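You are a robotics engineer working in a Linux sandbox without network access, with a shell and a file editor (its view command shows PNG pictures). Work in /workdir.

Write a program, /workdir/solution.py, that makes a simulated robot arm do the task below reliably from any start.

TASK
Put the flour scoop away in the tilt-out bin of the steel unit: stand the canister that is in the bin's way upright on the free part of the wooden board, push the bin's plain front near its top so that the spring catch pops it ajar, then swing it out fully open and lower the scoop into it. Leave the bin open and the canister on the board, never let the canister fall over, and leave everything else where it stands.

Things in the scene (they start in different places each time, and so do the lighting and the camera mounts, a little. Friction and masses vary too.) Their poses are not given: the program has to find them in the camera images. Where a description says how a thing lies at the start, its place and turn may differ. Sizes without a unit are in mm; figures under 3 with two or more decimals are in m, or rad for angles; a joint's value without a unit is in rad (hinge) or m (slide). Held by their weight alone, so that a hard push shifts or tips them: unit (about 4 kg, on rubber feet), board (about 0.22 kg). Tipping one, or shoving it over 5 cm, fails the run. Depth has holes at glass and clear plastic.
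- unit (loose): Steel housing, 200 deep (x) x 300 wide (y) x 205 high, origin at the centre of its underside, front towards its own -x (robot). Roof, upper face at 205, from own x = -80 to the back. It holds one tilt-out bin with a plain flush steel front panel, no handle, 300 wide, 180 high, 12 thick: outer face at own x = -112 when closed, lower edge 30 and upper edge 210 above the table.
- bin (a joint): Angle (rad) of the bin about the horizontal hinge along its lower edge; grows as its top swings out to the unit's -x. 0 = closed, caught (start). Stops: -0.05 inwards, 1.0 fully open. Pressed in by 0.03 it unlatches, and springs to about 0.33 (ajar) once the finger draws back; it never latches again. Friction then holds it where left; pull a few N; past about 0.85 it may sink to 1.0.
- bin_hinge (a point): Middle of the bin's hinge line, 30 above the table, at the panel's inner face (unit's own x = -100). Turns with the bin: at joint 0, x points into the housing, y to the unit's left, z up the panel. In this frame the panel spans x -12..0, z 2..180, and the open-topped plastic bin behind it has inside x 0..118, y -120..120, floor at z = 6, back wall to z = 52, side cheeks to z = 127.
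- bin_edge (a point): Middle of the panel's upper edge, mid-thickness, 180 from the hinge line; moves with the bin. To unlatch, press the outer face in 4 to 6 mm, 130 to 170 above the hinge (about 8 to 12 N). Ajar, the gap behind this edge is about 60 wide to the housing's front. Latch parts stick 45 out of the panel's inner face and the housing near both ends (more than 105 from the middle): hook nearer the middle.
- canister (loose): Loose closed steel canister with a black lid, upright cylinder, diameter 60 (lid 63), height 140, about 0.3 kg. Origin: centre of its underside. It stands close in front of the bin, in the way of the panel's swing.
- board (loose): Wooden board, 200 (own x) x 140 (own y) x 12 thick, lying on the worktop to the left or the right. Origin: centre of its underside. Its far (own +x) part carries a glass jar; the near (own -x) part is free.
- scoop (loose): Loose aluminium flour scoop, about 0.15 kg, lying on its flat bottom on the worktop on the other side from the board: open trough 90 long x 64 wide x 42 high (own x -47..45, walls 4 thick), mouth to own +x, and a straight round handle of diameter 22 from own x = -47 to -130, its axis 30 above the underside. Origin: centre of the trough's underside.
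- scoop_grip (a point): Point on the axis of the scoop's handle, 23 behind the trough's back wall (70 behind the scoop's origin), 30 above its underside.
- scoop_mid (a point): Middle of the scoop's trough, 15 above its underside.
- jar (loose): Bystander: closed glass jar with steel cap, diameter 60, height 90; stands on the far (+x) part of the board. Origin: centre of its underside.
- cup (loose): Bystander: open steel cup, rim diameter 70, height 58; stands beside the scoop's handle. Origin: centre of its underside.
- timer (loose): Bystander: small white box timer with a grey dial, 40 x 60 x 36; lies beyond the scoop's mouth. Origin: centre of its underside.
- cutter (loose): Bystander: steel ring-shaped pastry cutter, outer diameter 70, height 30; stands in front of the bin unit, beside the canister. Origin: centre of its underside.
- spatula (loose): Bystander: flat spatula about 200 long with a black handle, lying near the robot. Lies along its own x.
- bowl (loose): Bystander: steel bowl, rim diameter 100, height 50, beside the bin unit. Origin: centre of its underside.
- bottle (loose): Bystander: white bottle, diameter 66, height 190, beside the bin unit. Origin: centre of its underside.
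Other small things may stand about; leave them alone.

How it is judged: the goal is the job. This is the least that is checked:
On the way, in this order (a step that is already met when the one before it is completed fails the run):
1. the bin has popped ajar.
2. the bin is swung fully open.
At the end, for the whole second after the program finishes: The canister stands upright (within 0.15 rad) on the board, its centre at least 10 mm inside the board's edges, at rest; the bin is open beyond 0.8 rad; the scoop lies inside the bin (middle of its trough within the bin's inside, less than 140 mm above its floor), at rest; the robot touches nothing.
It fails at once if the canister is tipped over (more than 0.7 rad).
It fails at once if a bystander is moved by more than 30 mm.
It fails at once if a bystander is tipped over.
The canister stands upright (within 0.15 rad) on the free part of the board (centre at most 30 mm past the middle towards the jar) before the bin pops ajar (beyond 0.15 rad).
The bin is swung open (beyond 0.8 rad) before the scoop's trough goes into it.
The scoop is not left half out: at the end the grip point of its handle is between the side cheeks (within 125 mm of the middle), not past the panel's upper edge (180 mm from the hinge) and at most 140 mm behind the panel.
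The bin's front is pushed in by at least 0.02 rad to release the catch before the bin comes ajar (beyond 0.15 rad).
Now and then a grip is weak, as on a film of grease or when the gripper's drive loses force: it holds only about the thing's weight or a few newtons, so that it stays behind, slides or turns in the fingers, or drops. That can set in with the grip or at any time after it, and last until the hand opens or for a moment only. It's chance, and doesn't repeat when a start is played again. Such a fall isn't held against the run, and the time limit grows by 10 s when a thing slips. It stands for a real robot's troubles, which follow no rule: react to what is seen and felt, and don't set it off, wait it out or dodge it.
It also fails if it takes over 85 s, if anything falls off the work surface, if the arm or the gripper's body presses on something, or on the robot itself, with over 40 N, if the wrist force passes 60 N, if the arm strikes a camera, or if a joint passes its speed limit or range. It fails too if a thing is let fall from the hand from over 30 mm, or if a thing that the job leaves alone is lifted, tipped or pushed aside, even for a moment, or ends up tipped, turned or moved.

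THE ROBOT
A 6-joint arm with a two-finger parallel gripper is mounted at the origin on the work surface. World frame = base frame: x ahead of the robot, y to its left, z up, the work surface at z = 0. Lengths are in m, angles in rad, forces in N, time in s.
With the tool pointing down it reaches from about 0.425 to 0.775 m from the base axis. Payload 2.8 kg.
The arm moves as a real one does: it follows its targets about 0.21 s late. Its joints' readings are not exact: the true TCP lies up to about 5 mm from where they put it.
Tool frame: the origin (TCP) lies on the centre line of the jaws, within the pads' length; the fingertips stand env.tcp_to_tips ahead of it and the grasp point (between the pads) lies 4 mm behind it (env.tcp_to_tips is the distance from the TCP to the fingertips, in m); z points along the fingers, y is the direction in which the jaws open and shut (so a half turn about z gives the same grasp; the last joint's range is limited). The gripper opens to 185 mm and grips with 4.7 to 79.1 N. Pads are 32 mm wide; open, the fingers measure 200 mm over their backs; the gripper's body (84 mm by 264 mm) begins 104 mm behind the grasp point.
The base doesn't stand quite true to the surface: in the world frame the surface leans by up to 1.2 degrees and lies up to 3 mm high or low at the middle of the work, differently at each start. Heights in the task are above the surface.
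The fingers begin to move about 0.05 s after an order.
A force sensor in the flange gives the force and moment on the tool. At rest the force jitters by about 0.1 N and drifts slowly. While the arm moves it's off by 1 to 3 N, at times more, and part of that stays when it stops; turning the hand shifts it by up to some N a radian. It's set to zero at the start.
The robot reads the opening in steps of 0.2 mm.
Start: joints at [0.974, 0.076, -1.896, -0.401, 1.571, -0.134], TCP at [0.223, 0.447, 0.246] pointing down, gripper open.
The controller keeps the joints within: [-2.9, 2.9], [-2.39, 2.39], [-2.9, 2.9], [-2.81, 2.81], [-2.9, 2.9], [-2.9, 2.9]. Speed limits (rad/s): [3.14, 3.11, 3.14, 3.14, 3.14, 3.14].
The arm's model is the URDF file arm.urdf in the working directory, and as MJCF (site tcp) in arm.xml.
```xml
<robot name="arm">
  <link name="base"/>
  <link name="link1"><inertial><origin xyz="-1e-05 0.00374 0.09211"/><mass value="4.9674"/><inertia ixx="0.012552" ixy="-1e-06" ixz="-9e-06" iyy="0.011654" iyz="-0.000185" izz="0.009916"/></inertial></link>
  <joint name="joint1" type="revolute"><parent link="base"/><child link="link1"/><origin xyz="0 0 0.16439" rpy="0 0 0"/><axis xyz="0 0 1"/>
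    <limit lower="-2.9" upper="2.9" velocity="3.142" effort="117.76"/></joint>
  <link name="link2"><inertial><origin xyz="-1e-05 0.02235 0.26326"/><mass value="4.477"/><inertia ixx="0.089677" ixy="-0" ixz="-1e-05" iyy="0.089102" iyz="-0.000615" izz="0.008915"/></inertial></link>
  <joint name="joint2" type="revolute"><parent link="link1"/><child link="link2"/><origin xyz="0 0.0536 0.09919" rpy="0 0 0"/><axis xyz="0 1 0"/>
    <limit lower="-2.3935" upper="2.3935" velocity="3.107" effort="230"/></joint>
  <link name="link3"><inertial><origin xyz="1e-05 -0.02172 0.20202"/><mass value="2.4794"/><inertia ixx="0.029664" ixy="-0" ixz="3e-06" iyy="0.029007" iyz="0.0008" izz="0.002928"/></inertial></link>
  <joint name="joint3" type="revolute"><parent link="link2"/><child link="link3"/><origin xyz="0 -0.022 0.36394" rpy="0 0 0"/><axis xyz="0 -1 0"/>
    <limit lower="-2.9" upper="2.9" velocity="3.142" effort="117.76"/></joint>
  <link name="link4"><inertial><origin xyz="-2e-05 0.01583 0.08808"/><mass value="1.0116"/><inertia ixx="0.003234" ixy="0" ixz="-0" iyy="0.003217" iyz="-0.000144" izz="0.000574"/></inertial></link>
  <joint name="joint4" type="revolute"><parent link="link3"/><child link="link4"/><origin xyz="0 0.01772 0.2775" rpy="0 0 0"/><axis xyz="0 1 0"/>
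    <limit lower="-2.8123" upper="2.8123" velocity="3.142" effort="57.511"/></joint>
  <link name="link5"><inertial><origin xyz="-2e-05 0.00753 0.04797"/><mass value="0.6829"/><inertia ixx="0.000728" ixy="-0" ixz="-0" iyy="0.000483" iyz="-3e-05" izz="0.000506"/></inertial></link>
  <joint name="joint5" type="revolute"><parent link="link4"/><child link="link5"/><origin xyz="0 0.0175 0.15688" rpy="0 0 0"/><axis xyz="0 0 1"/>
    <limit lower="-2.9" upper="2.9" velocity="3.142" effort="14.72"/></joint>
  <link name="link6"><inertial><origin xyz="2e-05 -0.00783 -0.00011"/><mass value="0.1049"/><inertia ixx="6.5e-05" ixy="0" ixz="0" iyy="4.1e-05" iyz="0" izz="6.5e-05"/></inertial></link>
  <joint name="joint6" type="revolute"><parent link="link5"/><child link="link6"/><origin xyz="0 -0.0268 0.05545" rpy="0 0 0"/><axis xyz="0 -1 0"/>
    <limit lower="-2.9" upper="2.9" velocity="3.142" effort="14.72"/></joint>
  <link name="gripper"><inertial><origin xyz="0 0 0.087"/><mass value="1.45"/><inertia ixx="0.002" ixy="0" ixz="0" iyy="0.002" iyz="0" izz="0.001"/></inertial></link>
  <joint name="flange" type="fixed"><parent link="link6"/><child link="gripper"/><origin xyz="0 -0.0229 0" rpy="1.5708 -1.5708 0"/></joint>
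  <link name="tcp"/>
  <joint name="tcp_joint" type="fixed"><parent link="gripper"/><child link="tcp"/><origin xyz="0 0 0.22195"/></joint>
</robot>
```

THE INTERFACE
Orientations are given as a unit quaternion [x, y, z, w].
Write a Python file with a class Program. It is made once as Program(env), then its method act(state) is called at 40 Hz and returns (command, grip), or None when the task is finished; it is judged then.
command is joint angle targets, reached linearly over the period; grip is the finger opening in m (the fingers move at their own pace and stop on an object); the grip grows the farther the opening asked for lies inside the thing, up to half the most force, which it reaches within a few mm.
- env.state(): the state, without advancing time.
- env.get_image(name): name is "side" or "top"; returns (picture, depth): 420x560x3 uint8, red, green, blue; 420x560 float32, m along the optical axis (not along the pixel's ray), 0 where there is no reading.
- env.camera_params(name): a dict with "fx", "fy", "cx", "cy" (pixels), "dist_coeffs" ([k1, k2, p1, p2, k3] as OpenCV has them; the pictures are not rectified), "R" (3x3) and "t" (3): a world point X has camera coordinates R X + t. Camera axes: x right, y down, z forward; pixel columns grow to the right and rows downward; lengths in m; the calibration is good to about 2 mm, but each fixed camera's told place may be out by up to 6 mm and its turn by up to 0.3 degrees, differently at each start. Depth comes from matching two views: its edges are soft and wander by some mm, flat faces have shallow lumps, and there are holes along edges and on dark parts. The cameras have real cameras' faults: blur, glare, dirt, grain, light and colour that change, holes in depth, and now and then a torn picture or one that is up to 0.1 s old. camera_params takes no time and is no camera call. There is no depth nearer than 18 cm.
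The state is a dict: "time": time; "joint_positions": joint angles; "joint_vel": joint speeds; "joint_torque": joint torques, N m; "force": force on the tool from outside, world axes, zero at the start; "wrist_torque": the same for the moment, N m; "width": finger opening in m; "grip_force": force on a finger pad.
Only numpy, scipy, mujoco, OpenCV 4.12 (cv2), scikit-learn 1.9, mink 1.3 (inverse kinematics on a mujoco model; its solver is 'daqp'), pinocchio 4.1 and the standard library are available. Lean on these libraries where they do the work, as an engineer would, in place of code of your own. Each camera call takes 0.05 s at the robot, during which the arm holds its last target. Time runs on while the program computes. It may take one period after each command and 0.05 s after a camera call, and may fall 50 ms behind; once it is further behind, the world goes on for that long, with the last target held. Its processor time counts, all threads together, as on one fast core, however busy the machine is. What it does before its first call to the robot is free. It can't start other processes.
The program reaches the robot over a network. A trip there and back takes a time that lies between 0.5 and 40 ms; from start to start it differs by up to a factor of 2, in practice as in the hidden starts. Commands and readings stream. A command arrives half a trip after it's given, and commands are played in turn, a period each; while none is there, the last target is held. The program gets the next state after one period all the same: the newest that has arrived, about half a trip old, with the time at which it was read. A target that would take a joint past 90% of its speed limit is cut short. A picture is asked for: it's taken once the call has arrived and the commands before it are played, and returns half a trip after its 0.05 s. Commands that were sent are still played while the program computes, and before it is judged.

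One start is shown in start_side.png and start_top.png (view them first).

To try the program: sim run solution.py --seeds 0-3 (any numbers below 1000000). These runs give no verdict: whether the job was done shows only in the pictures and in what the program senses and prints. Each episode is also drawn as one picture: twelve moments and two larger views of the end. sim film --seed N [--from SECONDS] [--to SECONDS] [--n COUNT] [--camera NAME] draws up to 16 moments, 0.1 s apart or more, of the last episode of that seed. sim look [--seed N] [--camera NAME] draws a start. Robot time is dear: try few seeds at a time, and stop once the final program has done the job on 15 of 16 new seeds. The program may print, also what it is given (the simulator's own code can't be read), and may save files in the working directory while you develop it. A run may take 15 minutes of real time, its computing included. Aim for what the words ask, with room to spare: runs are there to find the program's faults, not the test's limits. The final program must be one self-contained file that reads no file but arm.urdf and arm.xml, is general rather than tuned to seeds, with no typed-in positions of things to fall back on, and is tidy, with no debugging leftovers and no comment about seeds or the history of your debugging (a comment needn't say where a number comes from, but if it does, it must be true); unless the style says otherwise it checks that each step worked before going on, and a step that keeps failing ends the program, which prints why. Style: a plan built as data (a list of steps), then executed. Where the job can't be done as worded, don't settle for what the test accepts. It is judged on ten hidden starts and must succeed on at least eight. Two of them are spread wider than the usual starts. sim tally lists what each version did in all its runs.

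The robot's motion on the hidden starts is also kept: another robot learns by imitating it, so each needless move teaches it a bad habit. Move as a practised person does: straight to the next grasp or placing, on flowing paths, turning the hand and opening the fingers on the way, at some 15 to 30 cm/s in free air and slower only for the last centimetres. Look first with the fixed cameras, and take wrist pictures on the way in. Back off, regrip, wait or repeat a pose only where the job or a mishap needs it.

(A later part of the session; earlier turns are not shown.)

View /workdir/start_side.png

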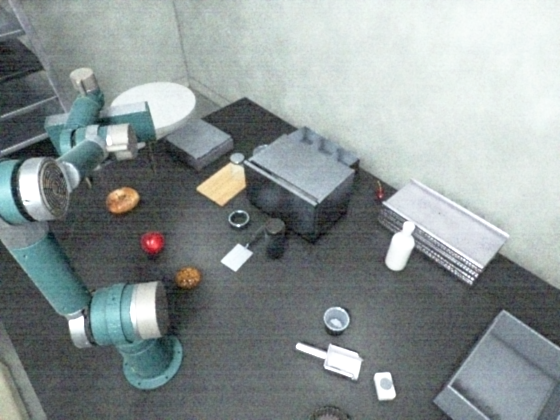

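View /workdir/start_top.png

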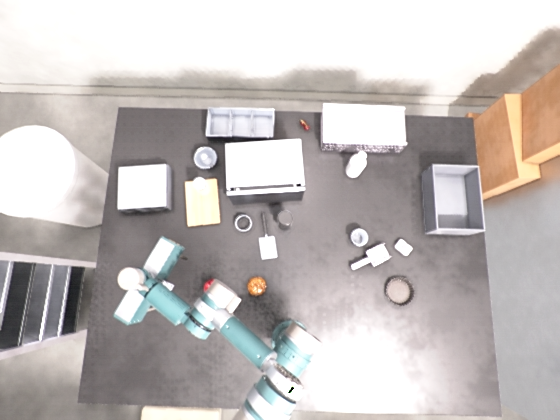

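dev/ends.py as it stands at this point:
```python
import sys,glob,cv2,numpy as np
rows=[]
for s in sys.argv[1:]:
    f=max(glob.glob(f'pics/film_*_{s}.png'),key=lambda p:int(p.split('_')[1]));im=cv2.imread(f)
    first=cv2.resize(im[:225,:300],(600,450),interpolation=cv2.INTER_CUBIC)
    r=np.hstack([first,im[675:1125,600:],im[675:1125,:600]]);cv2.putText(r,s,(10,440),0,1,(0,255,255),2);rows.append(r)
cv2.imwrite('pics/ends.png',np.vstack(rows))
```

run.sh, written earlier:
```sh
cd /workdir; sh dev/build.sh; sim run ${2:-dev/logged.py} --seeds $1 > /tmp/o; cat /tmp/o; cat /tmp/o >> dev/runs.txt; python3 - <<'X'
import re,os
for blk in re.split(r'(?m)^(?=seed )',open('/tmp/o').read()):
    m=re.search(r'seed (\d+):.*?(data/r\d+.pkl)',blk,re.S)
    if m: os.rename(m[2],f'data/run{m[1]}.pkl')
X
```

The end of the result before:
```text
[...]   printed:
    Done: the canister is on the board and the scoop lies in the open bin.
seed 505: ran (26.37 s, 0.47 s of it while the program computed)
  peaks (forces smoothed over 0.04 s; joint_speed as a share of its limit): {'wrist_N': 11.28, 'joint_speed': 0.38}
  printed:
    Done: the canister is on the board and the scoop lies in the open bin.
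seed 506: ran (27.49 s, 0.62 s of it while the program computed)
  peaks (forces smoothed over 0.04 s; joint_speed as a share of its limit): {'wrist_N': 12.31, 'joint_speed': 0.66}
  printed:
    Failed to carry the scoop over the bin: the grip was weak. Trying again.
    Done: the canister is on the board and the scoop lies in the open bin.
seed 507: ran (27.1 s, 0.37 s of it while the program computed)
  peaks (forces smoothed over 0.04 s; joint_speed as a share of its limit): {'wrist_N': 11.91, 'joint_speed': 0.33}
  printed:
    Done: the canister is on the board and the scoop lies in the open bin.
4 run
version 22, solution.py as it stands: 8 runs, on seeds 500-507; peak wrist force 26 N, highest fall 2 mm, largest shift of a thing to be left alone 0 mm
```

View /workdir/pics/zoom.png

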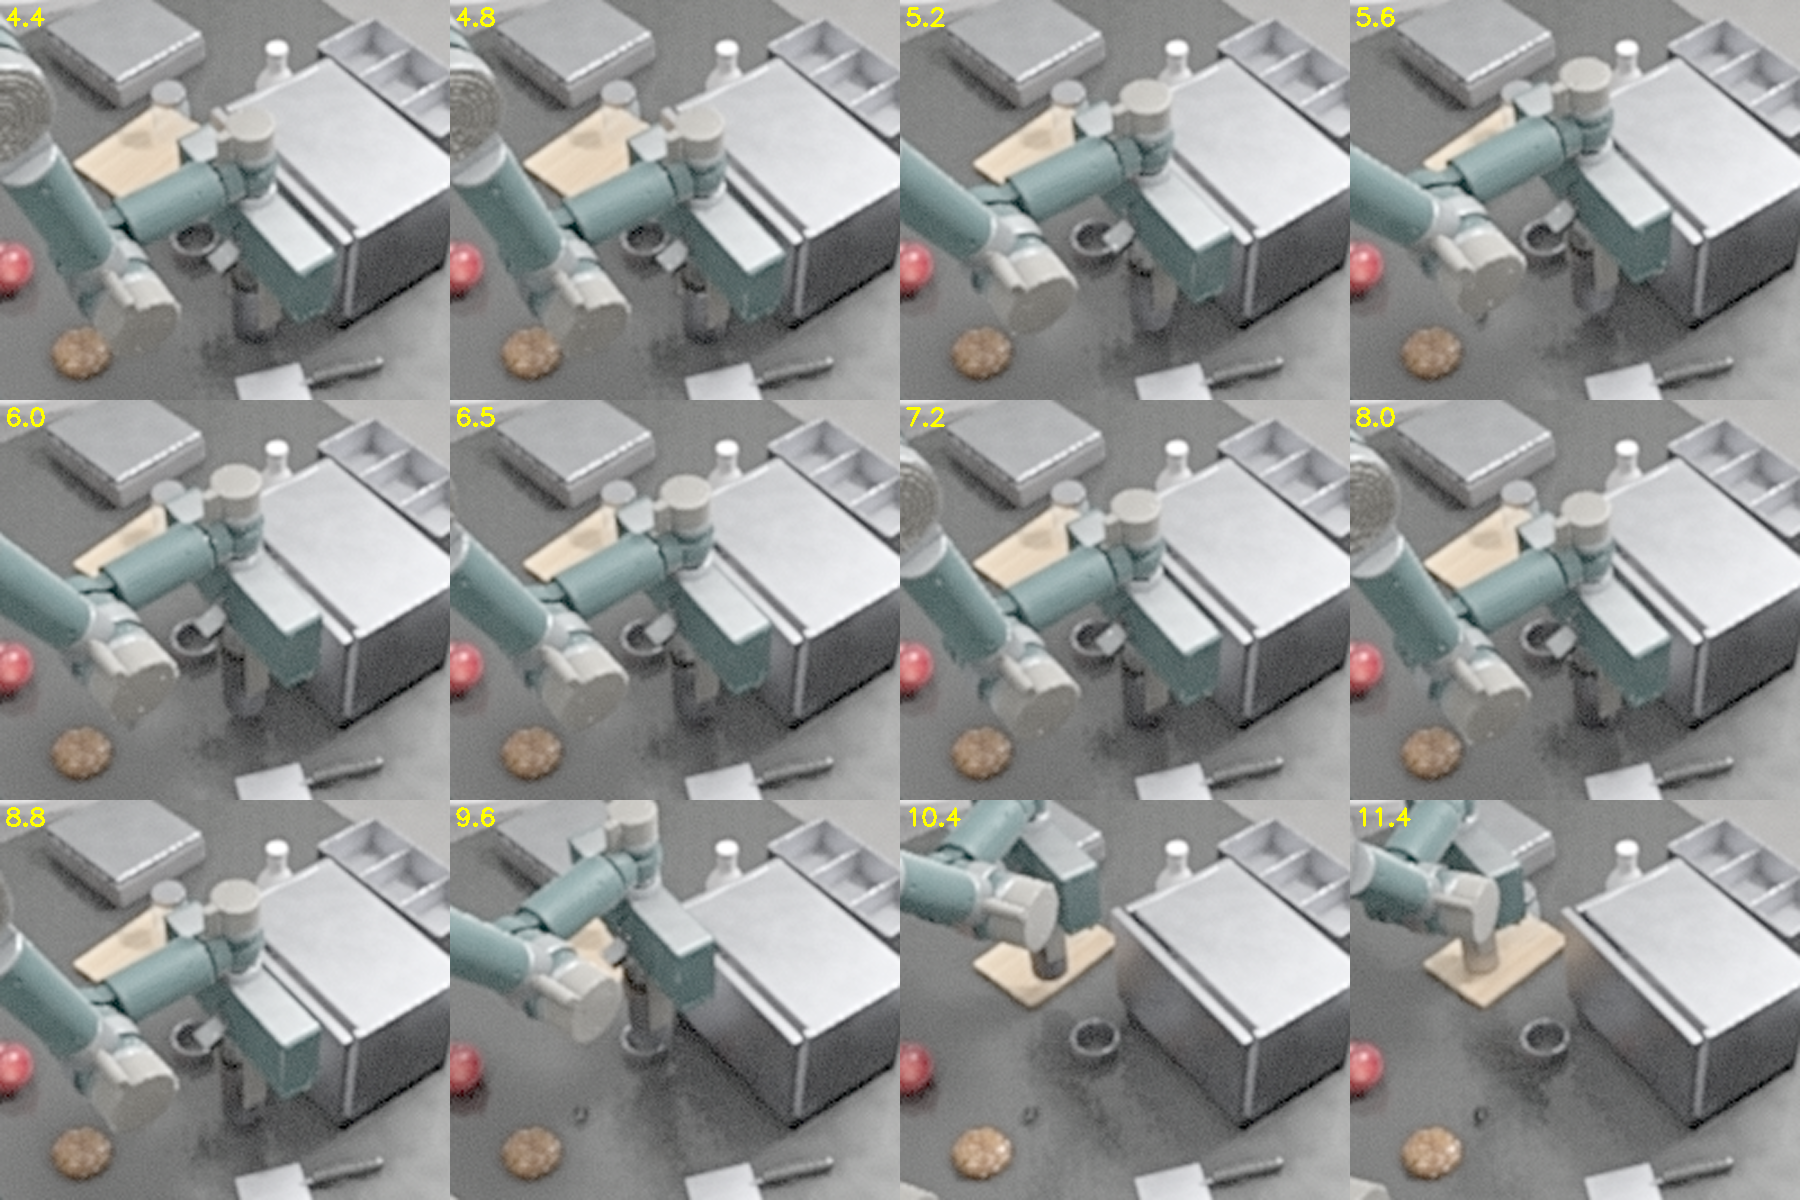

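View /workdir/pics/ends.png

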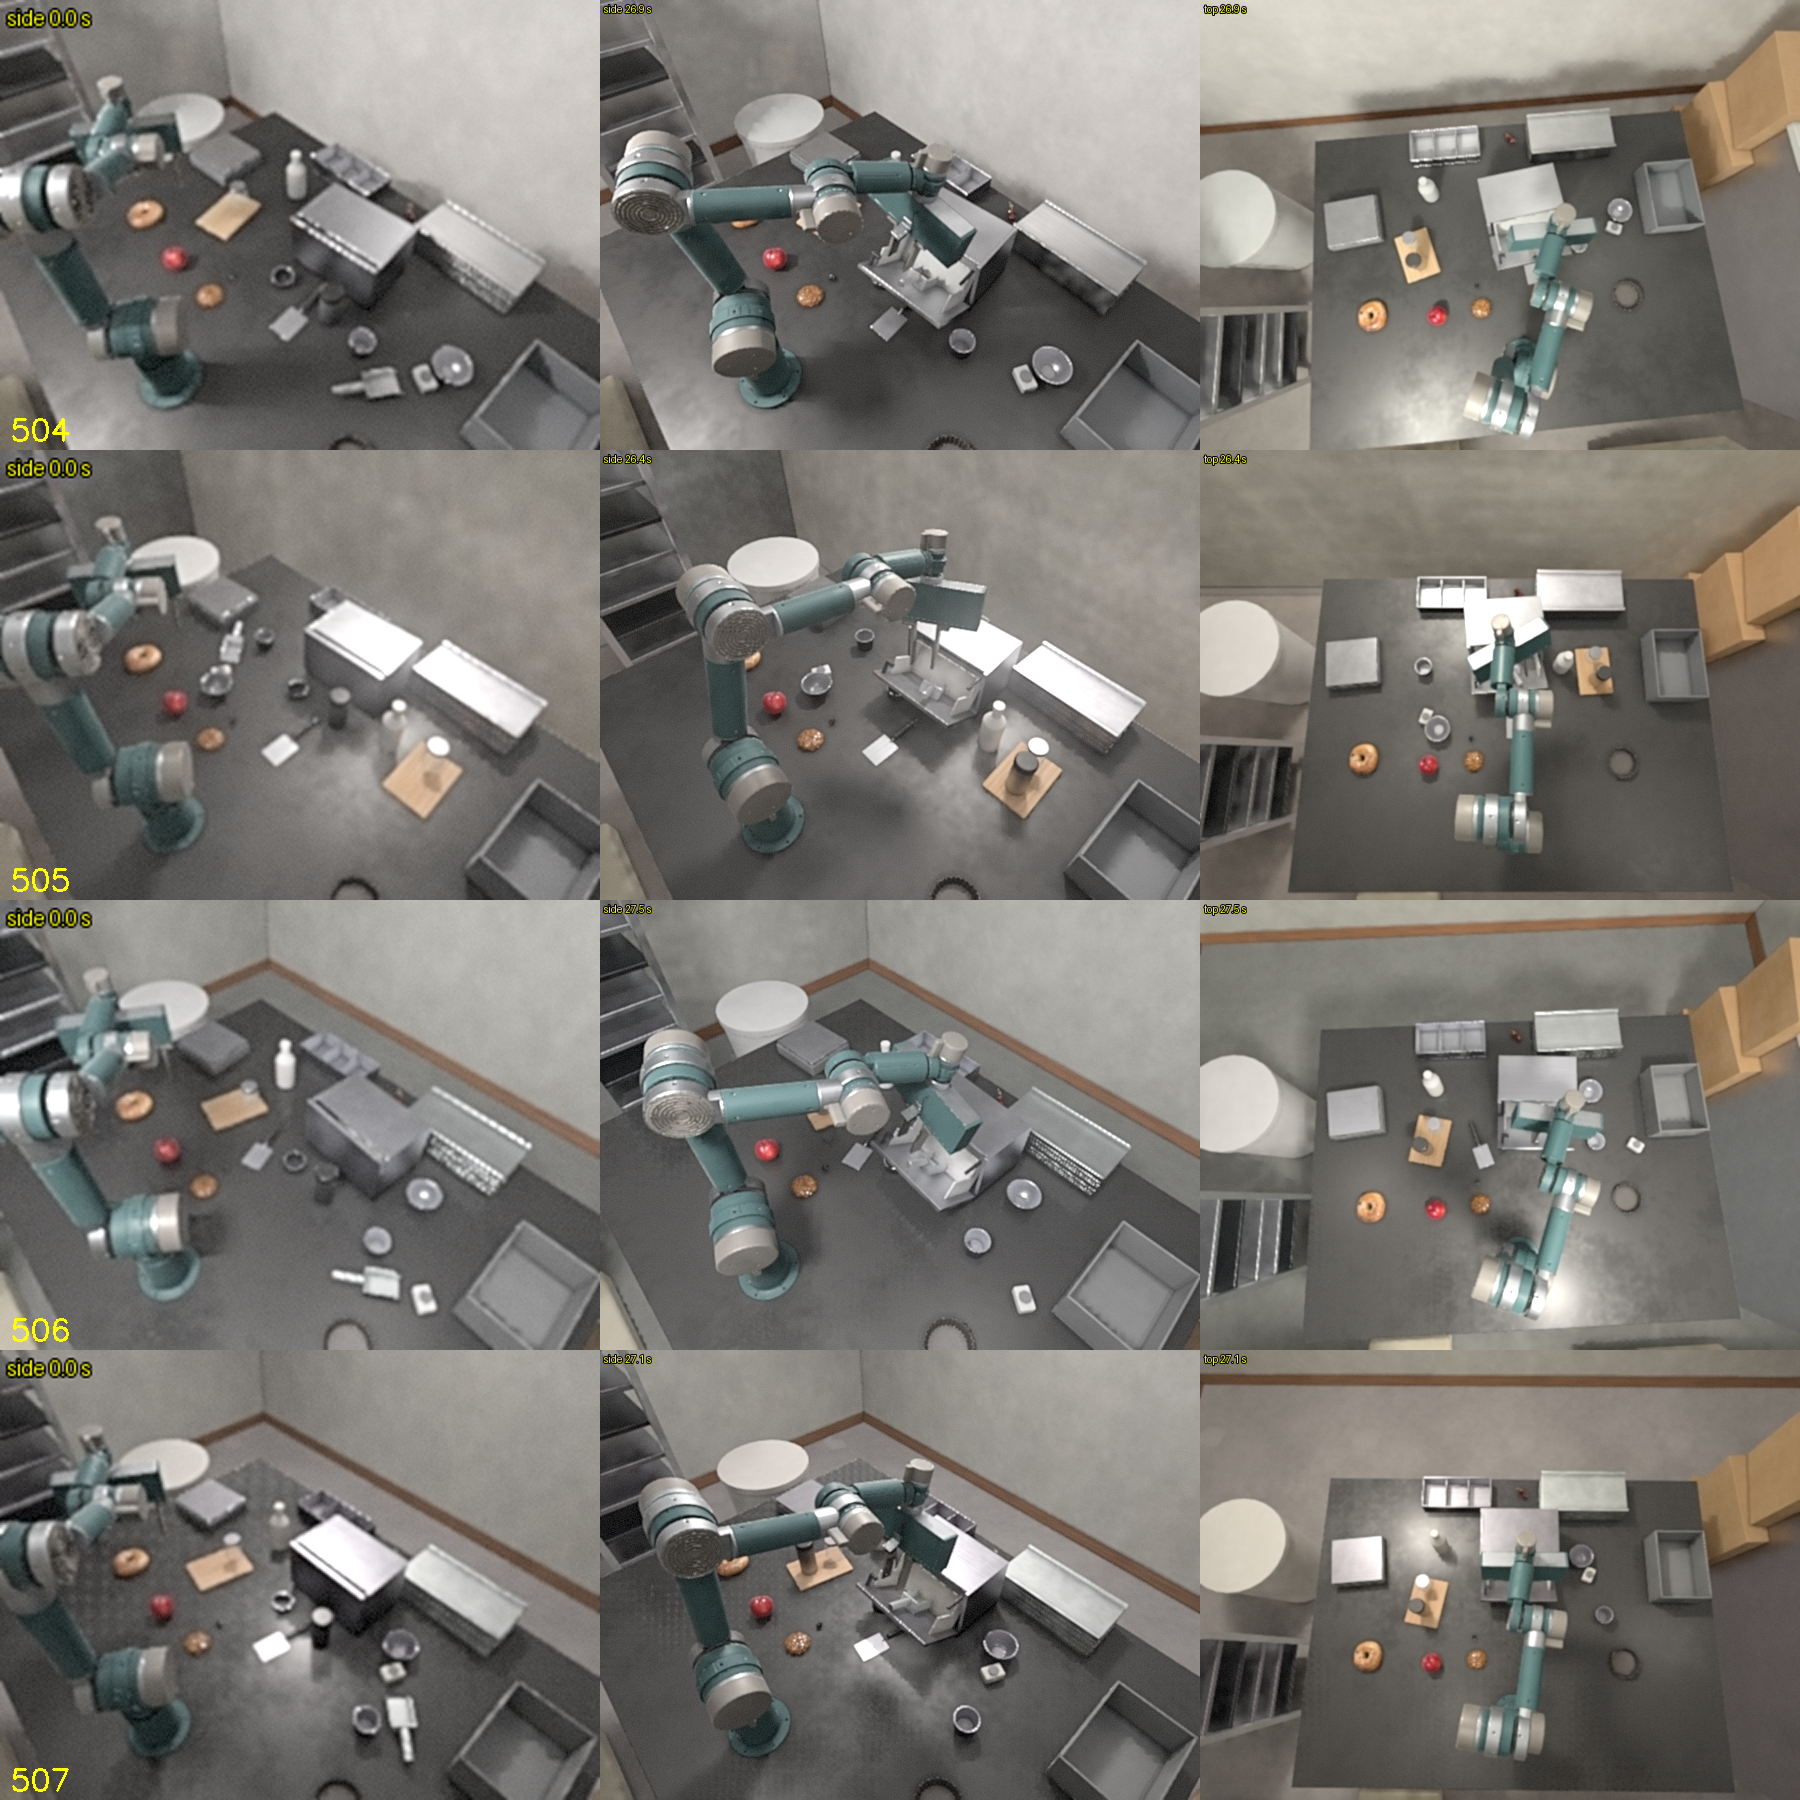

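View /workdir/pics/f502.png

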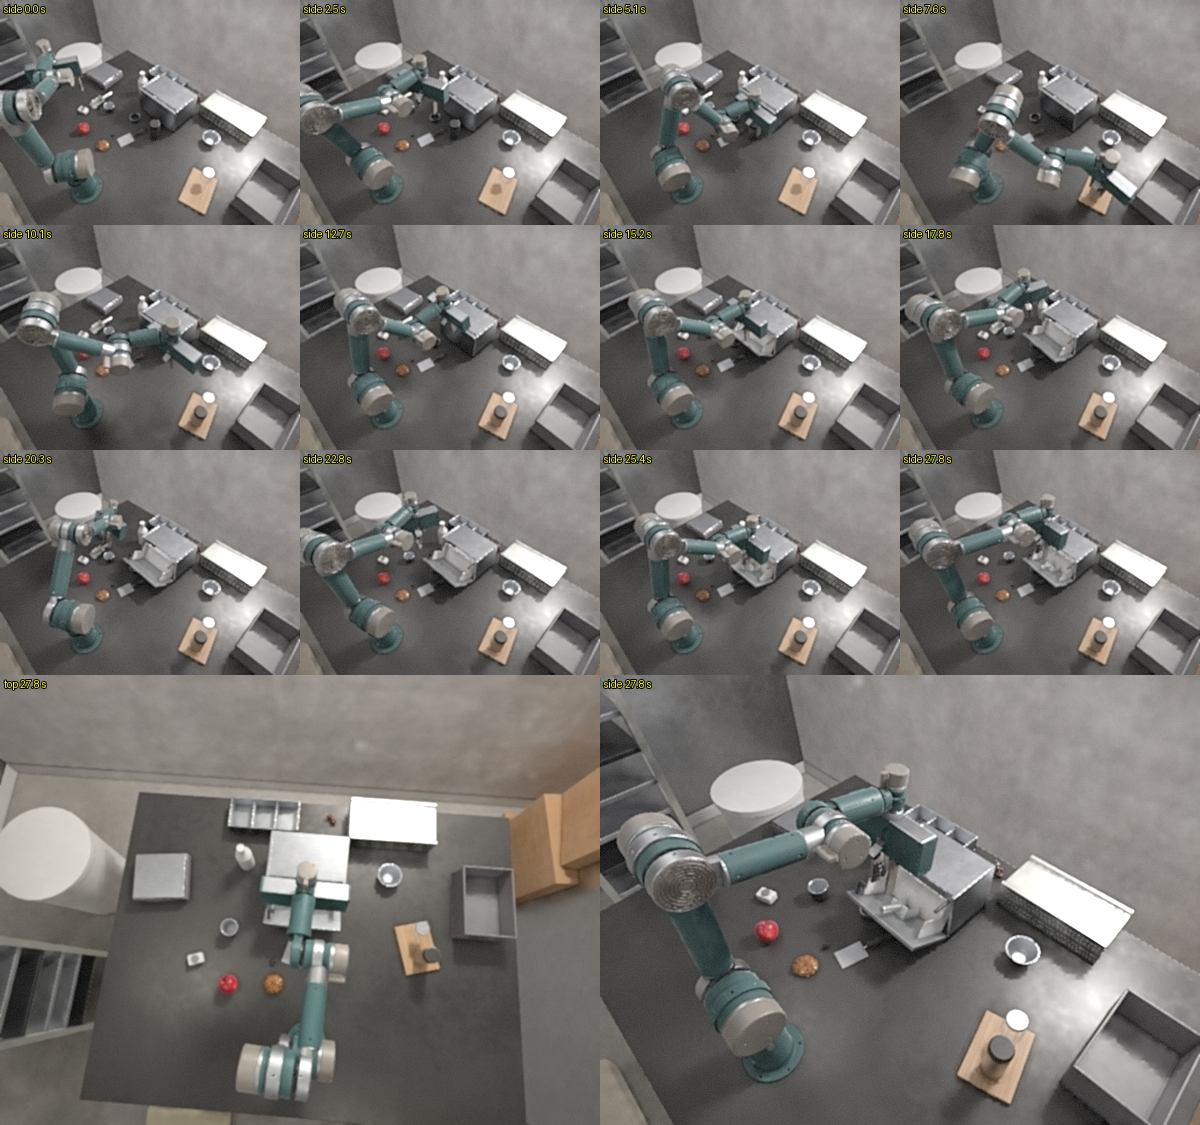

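```bash
cd /workdir && sh dev/run.sh 508-511 solution.py | grep -v drawn; sim tally | tail -1; python3 dev/ends.py 508 509 510 511
```

View /workdir/pics/ends.png

```text
seed 508: ran (27.64 s, 0.37 s of it while the program computed)
  peaks (forces smoothed over 0.04 s; joint_speed as a share of its limit): {'wrist_N': 13.84, 'joint_speed': 0.39}
  printed:
    Done: the canister is on the board and the scoop lies in the open bin.
seed 509: ran (25.29 s, 0.36 s of it while the program computed)
  peaks (forces smoothed over 0.04 s; joint_speed as a share of its limit): {'wrist_N': 12.49, 'joint_speed': 0.32}
  printed:
    Done: the canister is on the board and the scoop lies in the open bin.
seed 510: ran (25.97 s, 0.38 s of it while the program computed)
  peaks (forces smoothed over 0.04 s; joint_speed as a share of its limit): {'wrist_N': 13.02, 'joint_speed': 0.38}
  printed:
    Done: the canister is on the board and the scoop lies in the open bin.
seed 511: ran (26.7 s, 0.36 s of it while the program computed)
  peaks (forces smoothed over 0.04 s; joint_speed as a share of its limit): {'wrist_N': 12.06, 'joint_speed': 0.44}
  printed:
    Done: the canister is on the board and the scoop lies in the open bin.
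4 run
version 22, solution.py as it stands: 12 runs, on seeds 500-511; peak wrist force 26 N, highest fall 2 mm, largest shift of a thing to be left alone 0 mm
```

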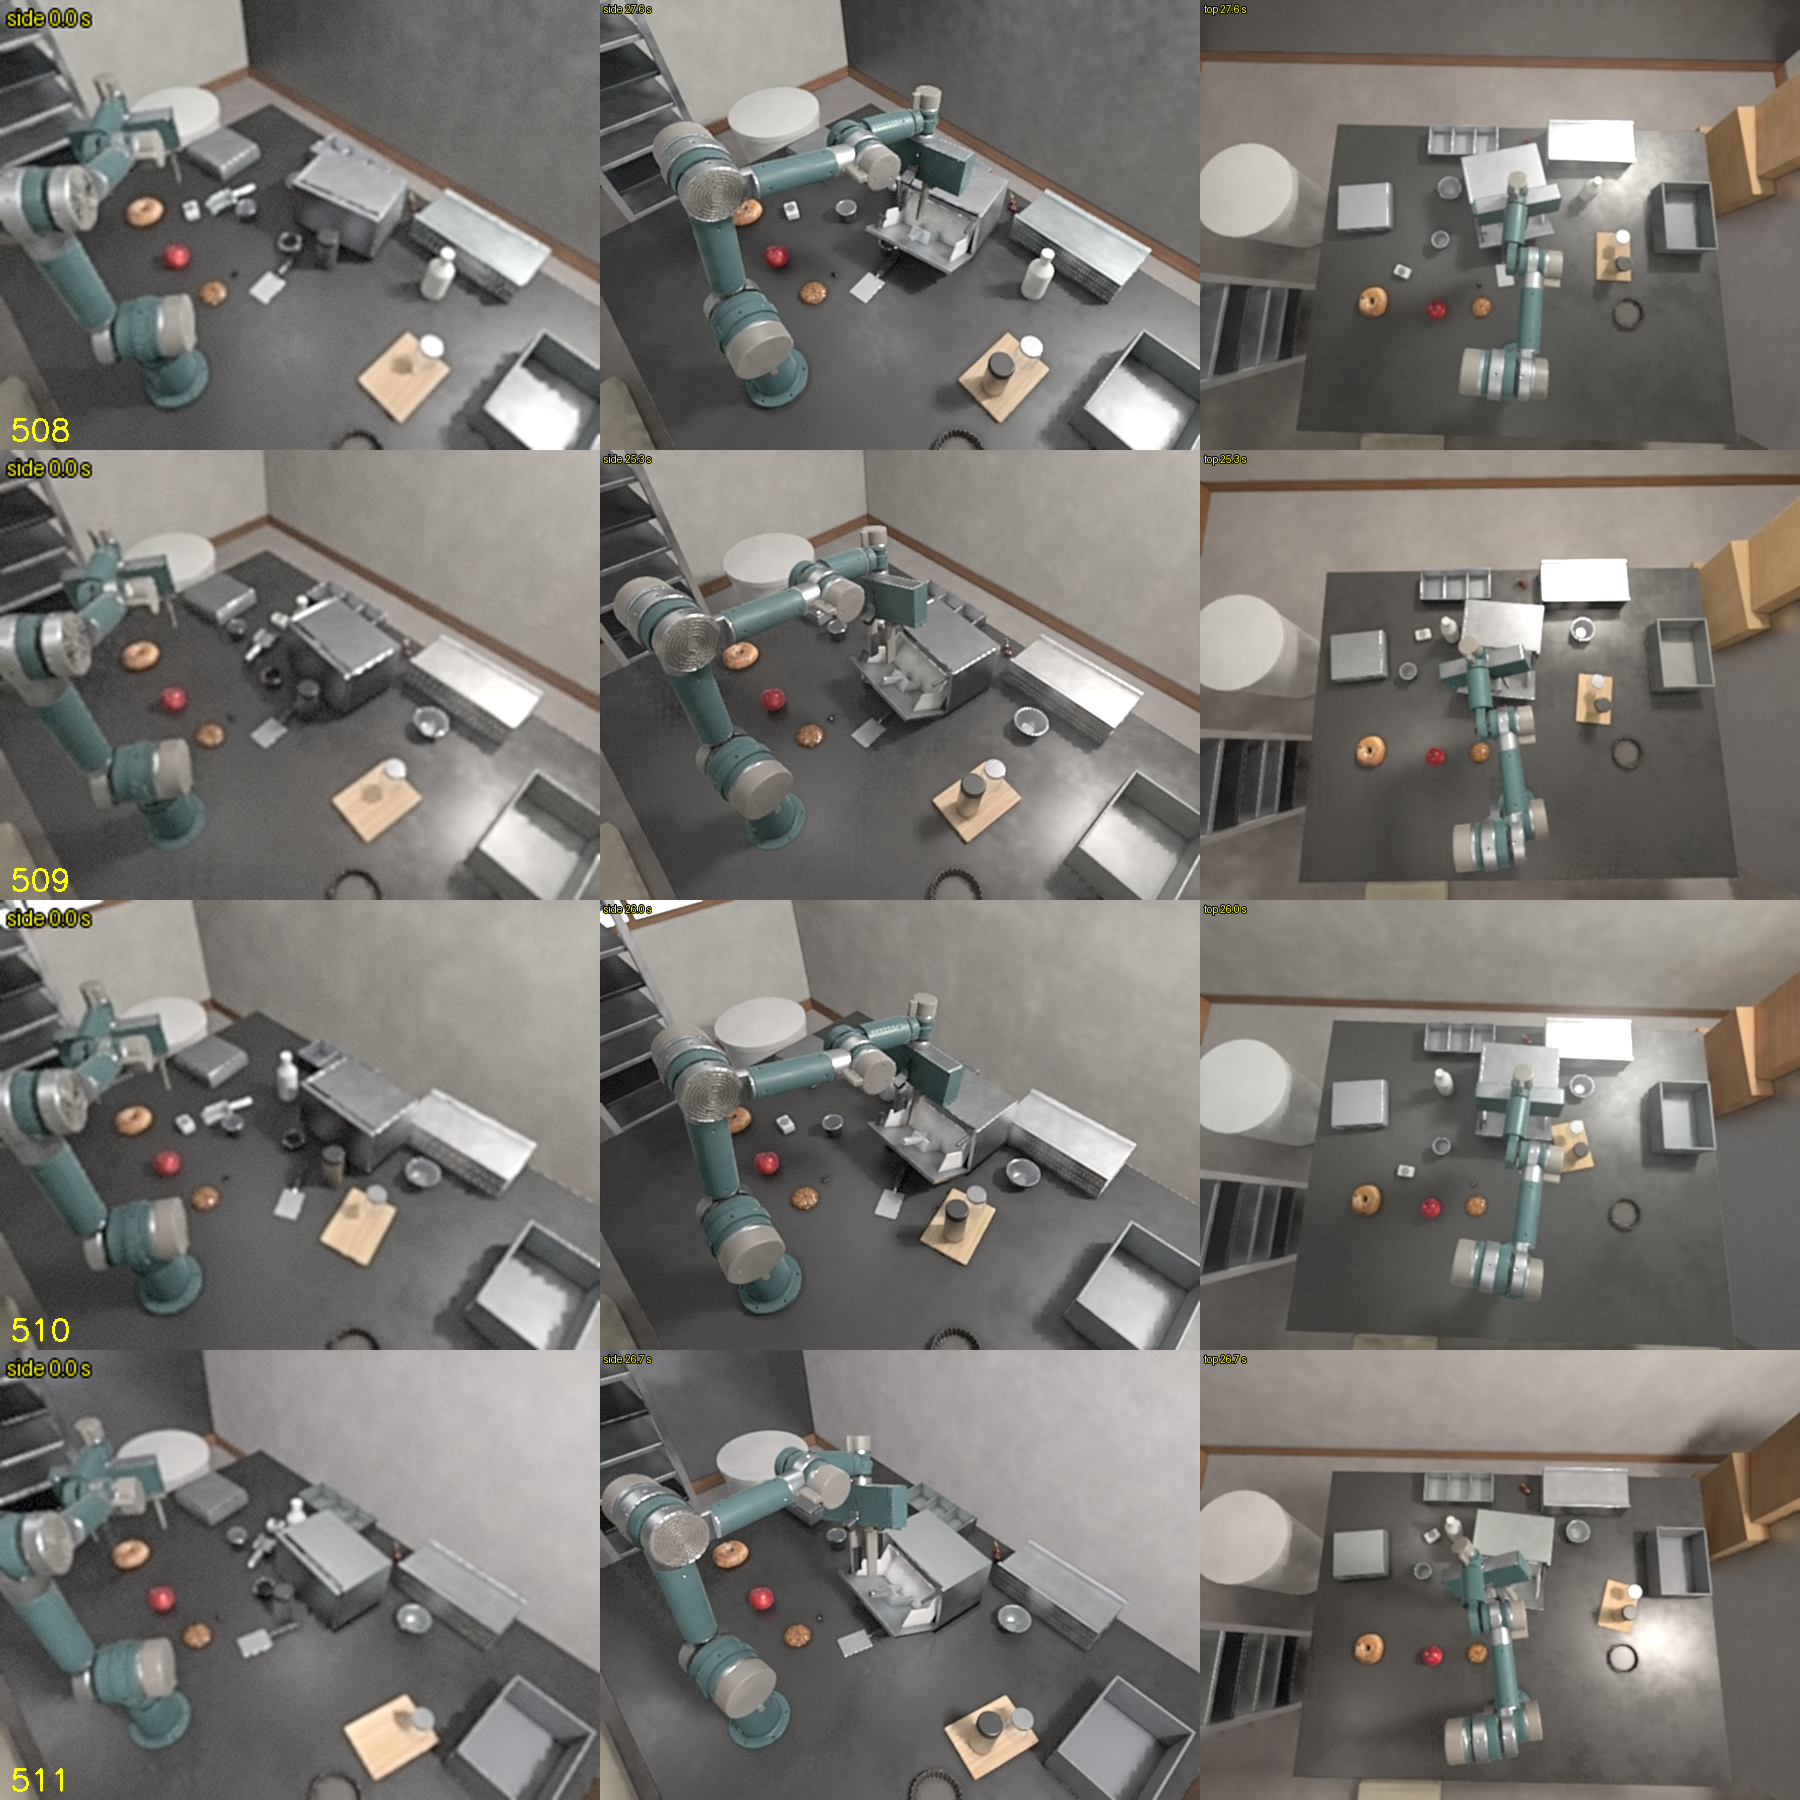

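```bash
cd /workdir && sh dev/run.sh 512-515 solution.py | grep -v drawn; sim tally | tail -1; python3 dev/ends.py 512 513 514 515; md5sum solution.py; grep -nE "seed|debug|pickle|print\(|xml|urdf" solution.py; sed -n 1,10p solution.py
```

View /workdir/pics/ends.png

```text
seed 512: ran (26.92 s, 0.38 s of it while the program computed)
  peaks (forces smoothed over 0.04 s; joint_speed as a share of its limit): {'wrist_N': 16.51, 'joint_speed': 0.44}
  printed:
    Done: the canister is on the board and the scoop lies in the open bin.
seed 513: ran (25.31 s, 0.37 s of it while the program computed)
  peaks (forces smoothed over 0.04 s; joint_speed as a share of its limit): {'wrist_N': 11.96, 'joint_speed': 0.36}
  printed:
    Done: the canister is on the board and the scoop lies in the open bin.
seed 514: ran (31.65 s, 0.41 s of it while the program computed)
  peaks (forces smoothed over 0.04 s; joint_speed as a share of its limit): {'wrist_N': 17.56, 'joint_speed': 0.38}
  printed:
    Done: the canister is on the board and the scoop lies in the open bin.
seed 515: ran (26.38 s, 0.32 s of it while the program computed)
  peaks (forces smoothed over 0.04 s; joint_speed as a share of its limit): {'wrist_N': 12.4, 'joint_speed': 0.35}
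  printed:
    Failed to carry the scoop over the bin: the grip was weak. Trying again.
    Done: the canister is on the board and the scoop lies in the open bin.
4 run
version 22, solution.py as it stands: 16 runs, on seeds 500-515; peak wrist force 26 N, highest fall 2 mm, largest shift of a thing to be left alone 0 mm
718c1a09fef7b5cf23f7ff76f38870b1  solution.py
628:        model = mujoco.MjModel.from_xml_path("arm.xml")
1465:                    print(f"Stopped: could not {step.name}: {failure}.")
1467:                print(f"Failed to {step.name}: {failure}. Trying again.")
1469:        print("Done: the canister is on the board and the scoop lies in the open bin.")
"""Put the flour scoop away in the tilt-out bin of the steel unit.

The job is the list PLAN at the end of this file; Program works through it and checks
each step. Things are found in the depth images of the two fixed cameras, and every
contact is ended by the wrist force.

All positions are in the table frame: the base frame, levelled so that the work surface
is z = 0. A place on the table is [x, y, yaw]. A hand pose is [x, y, z, yaw, roll, lean],
see hand_rotation.
"""
```

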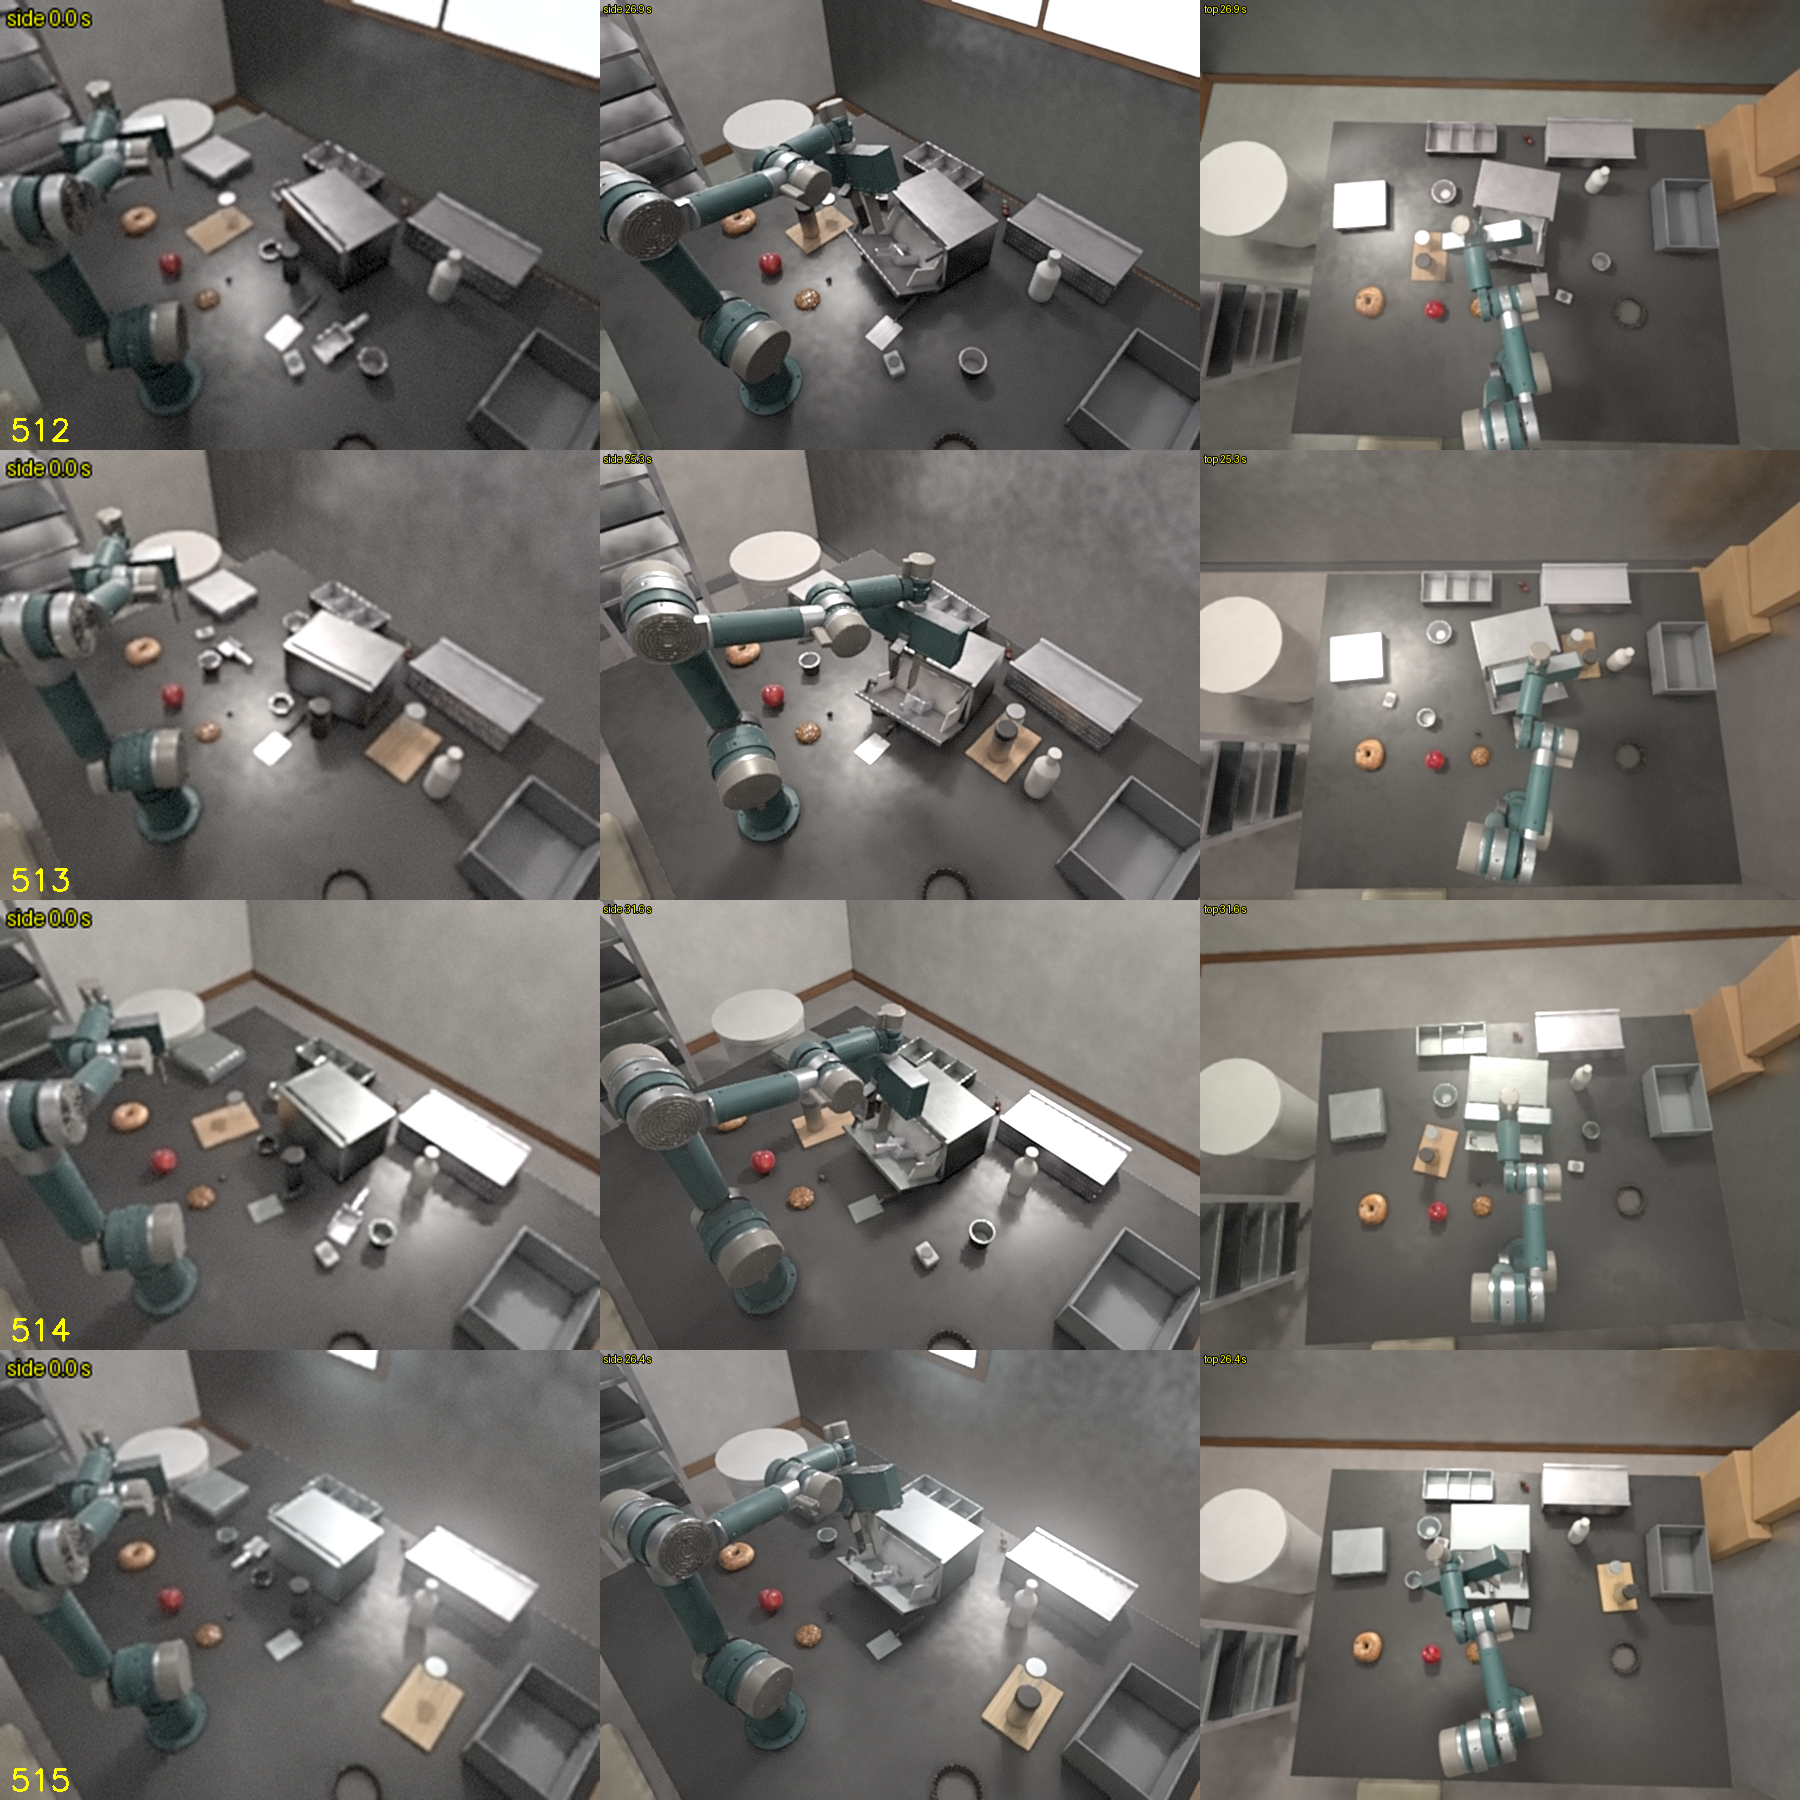

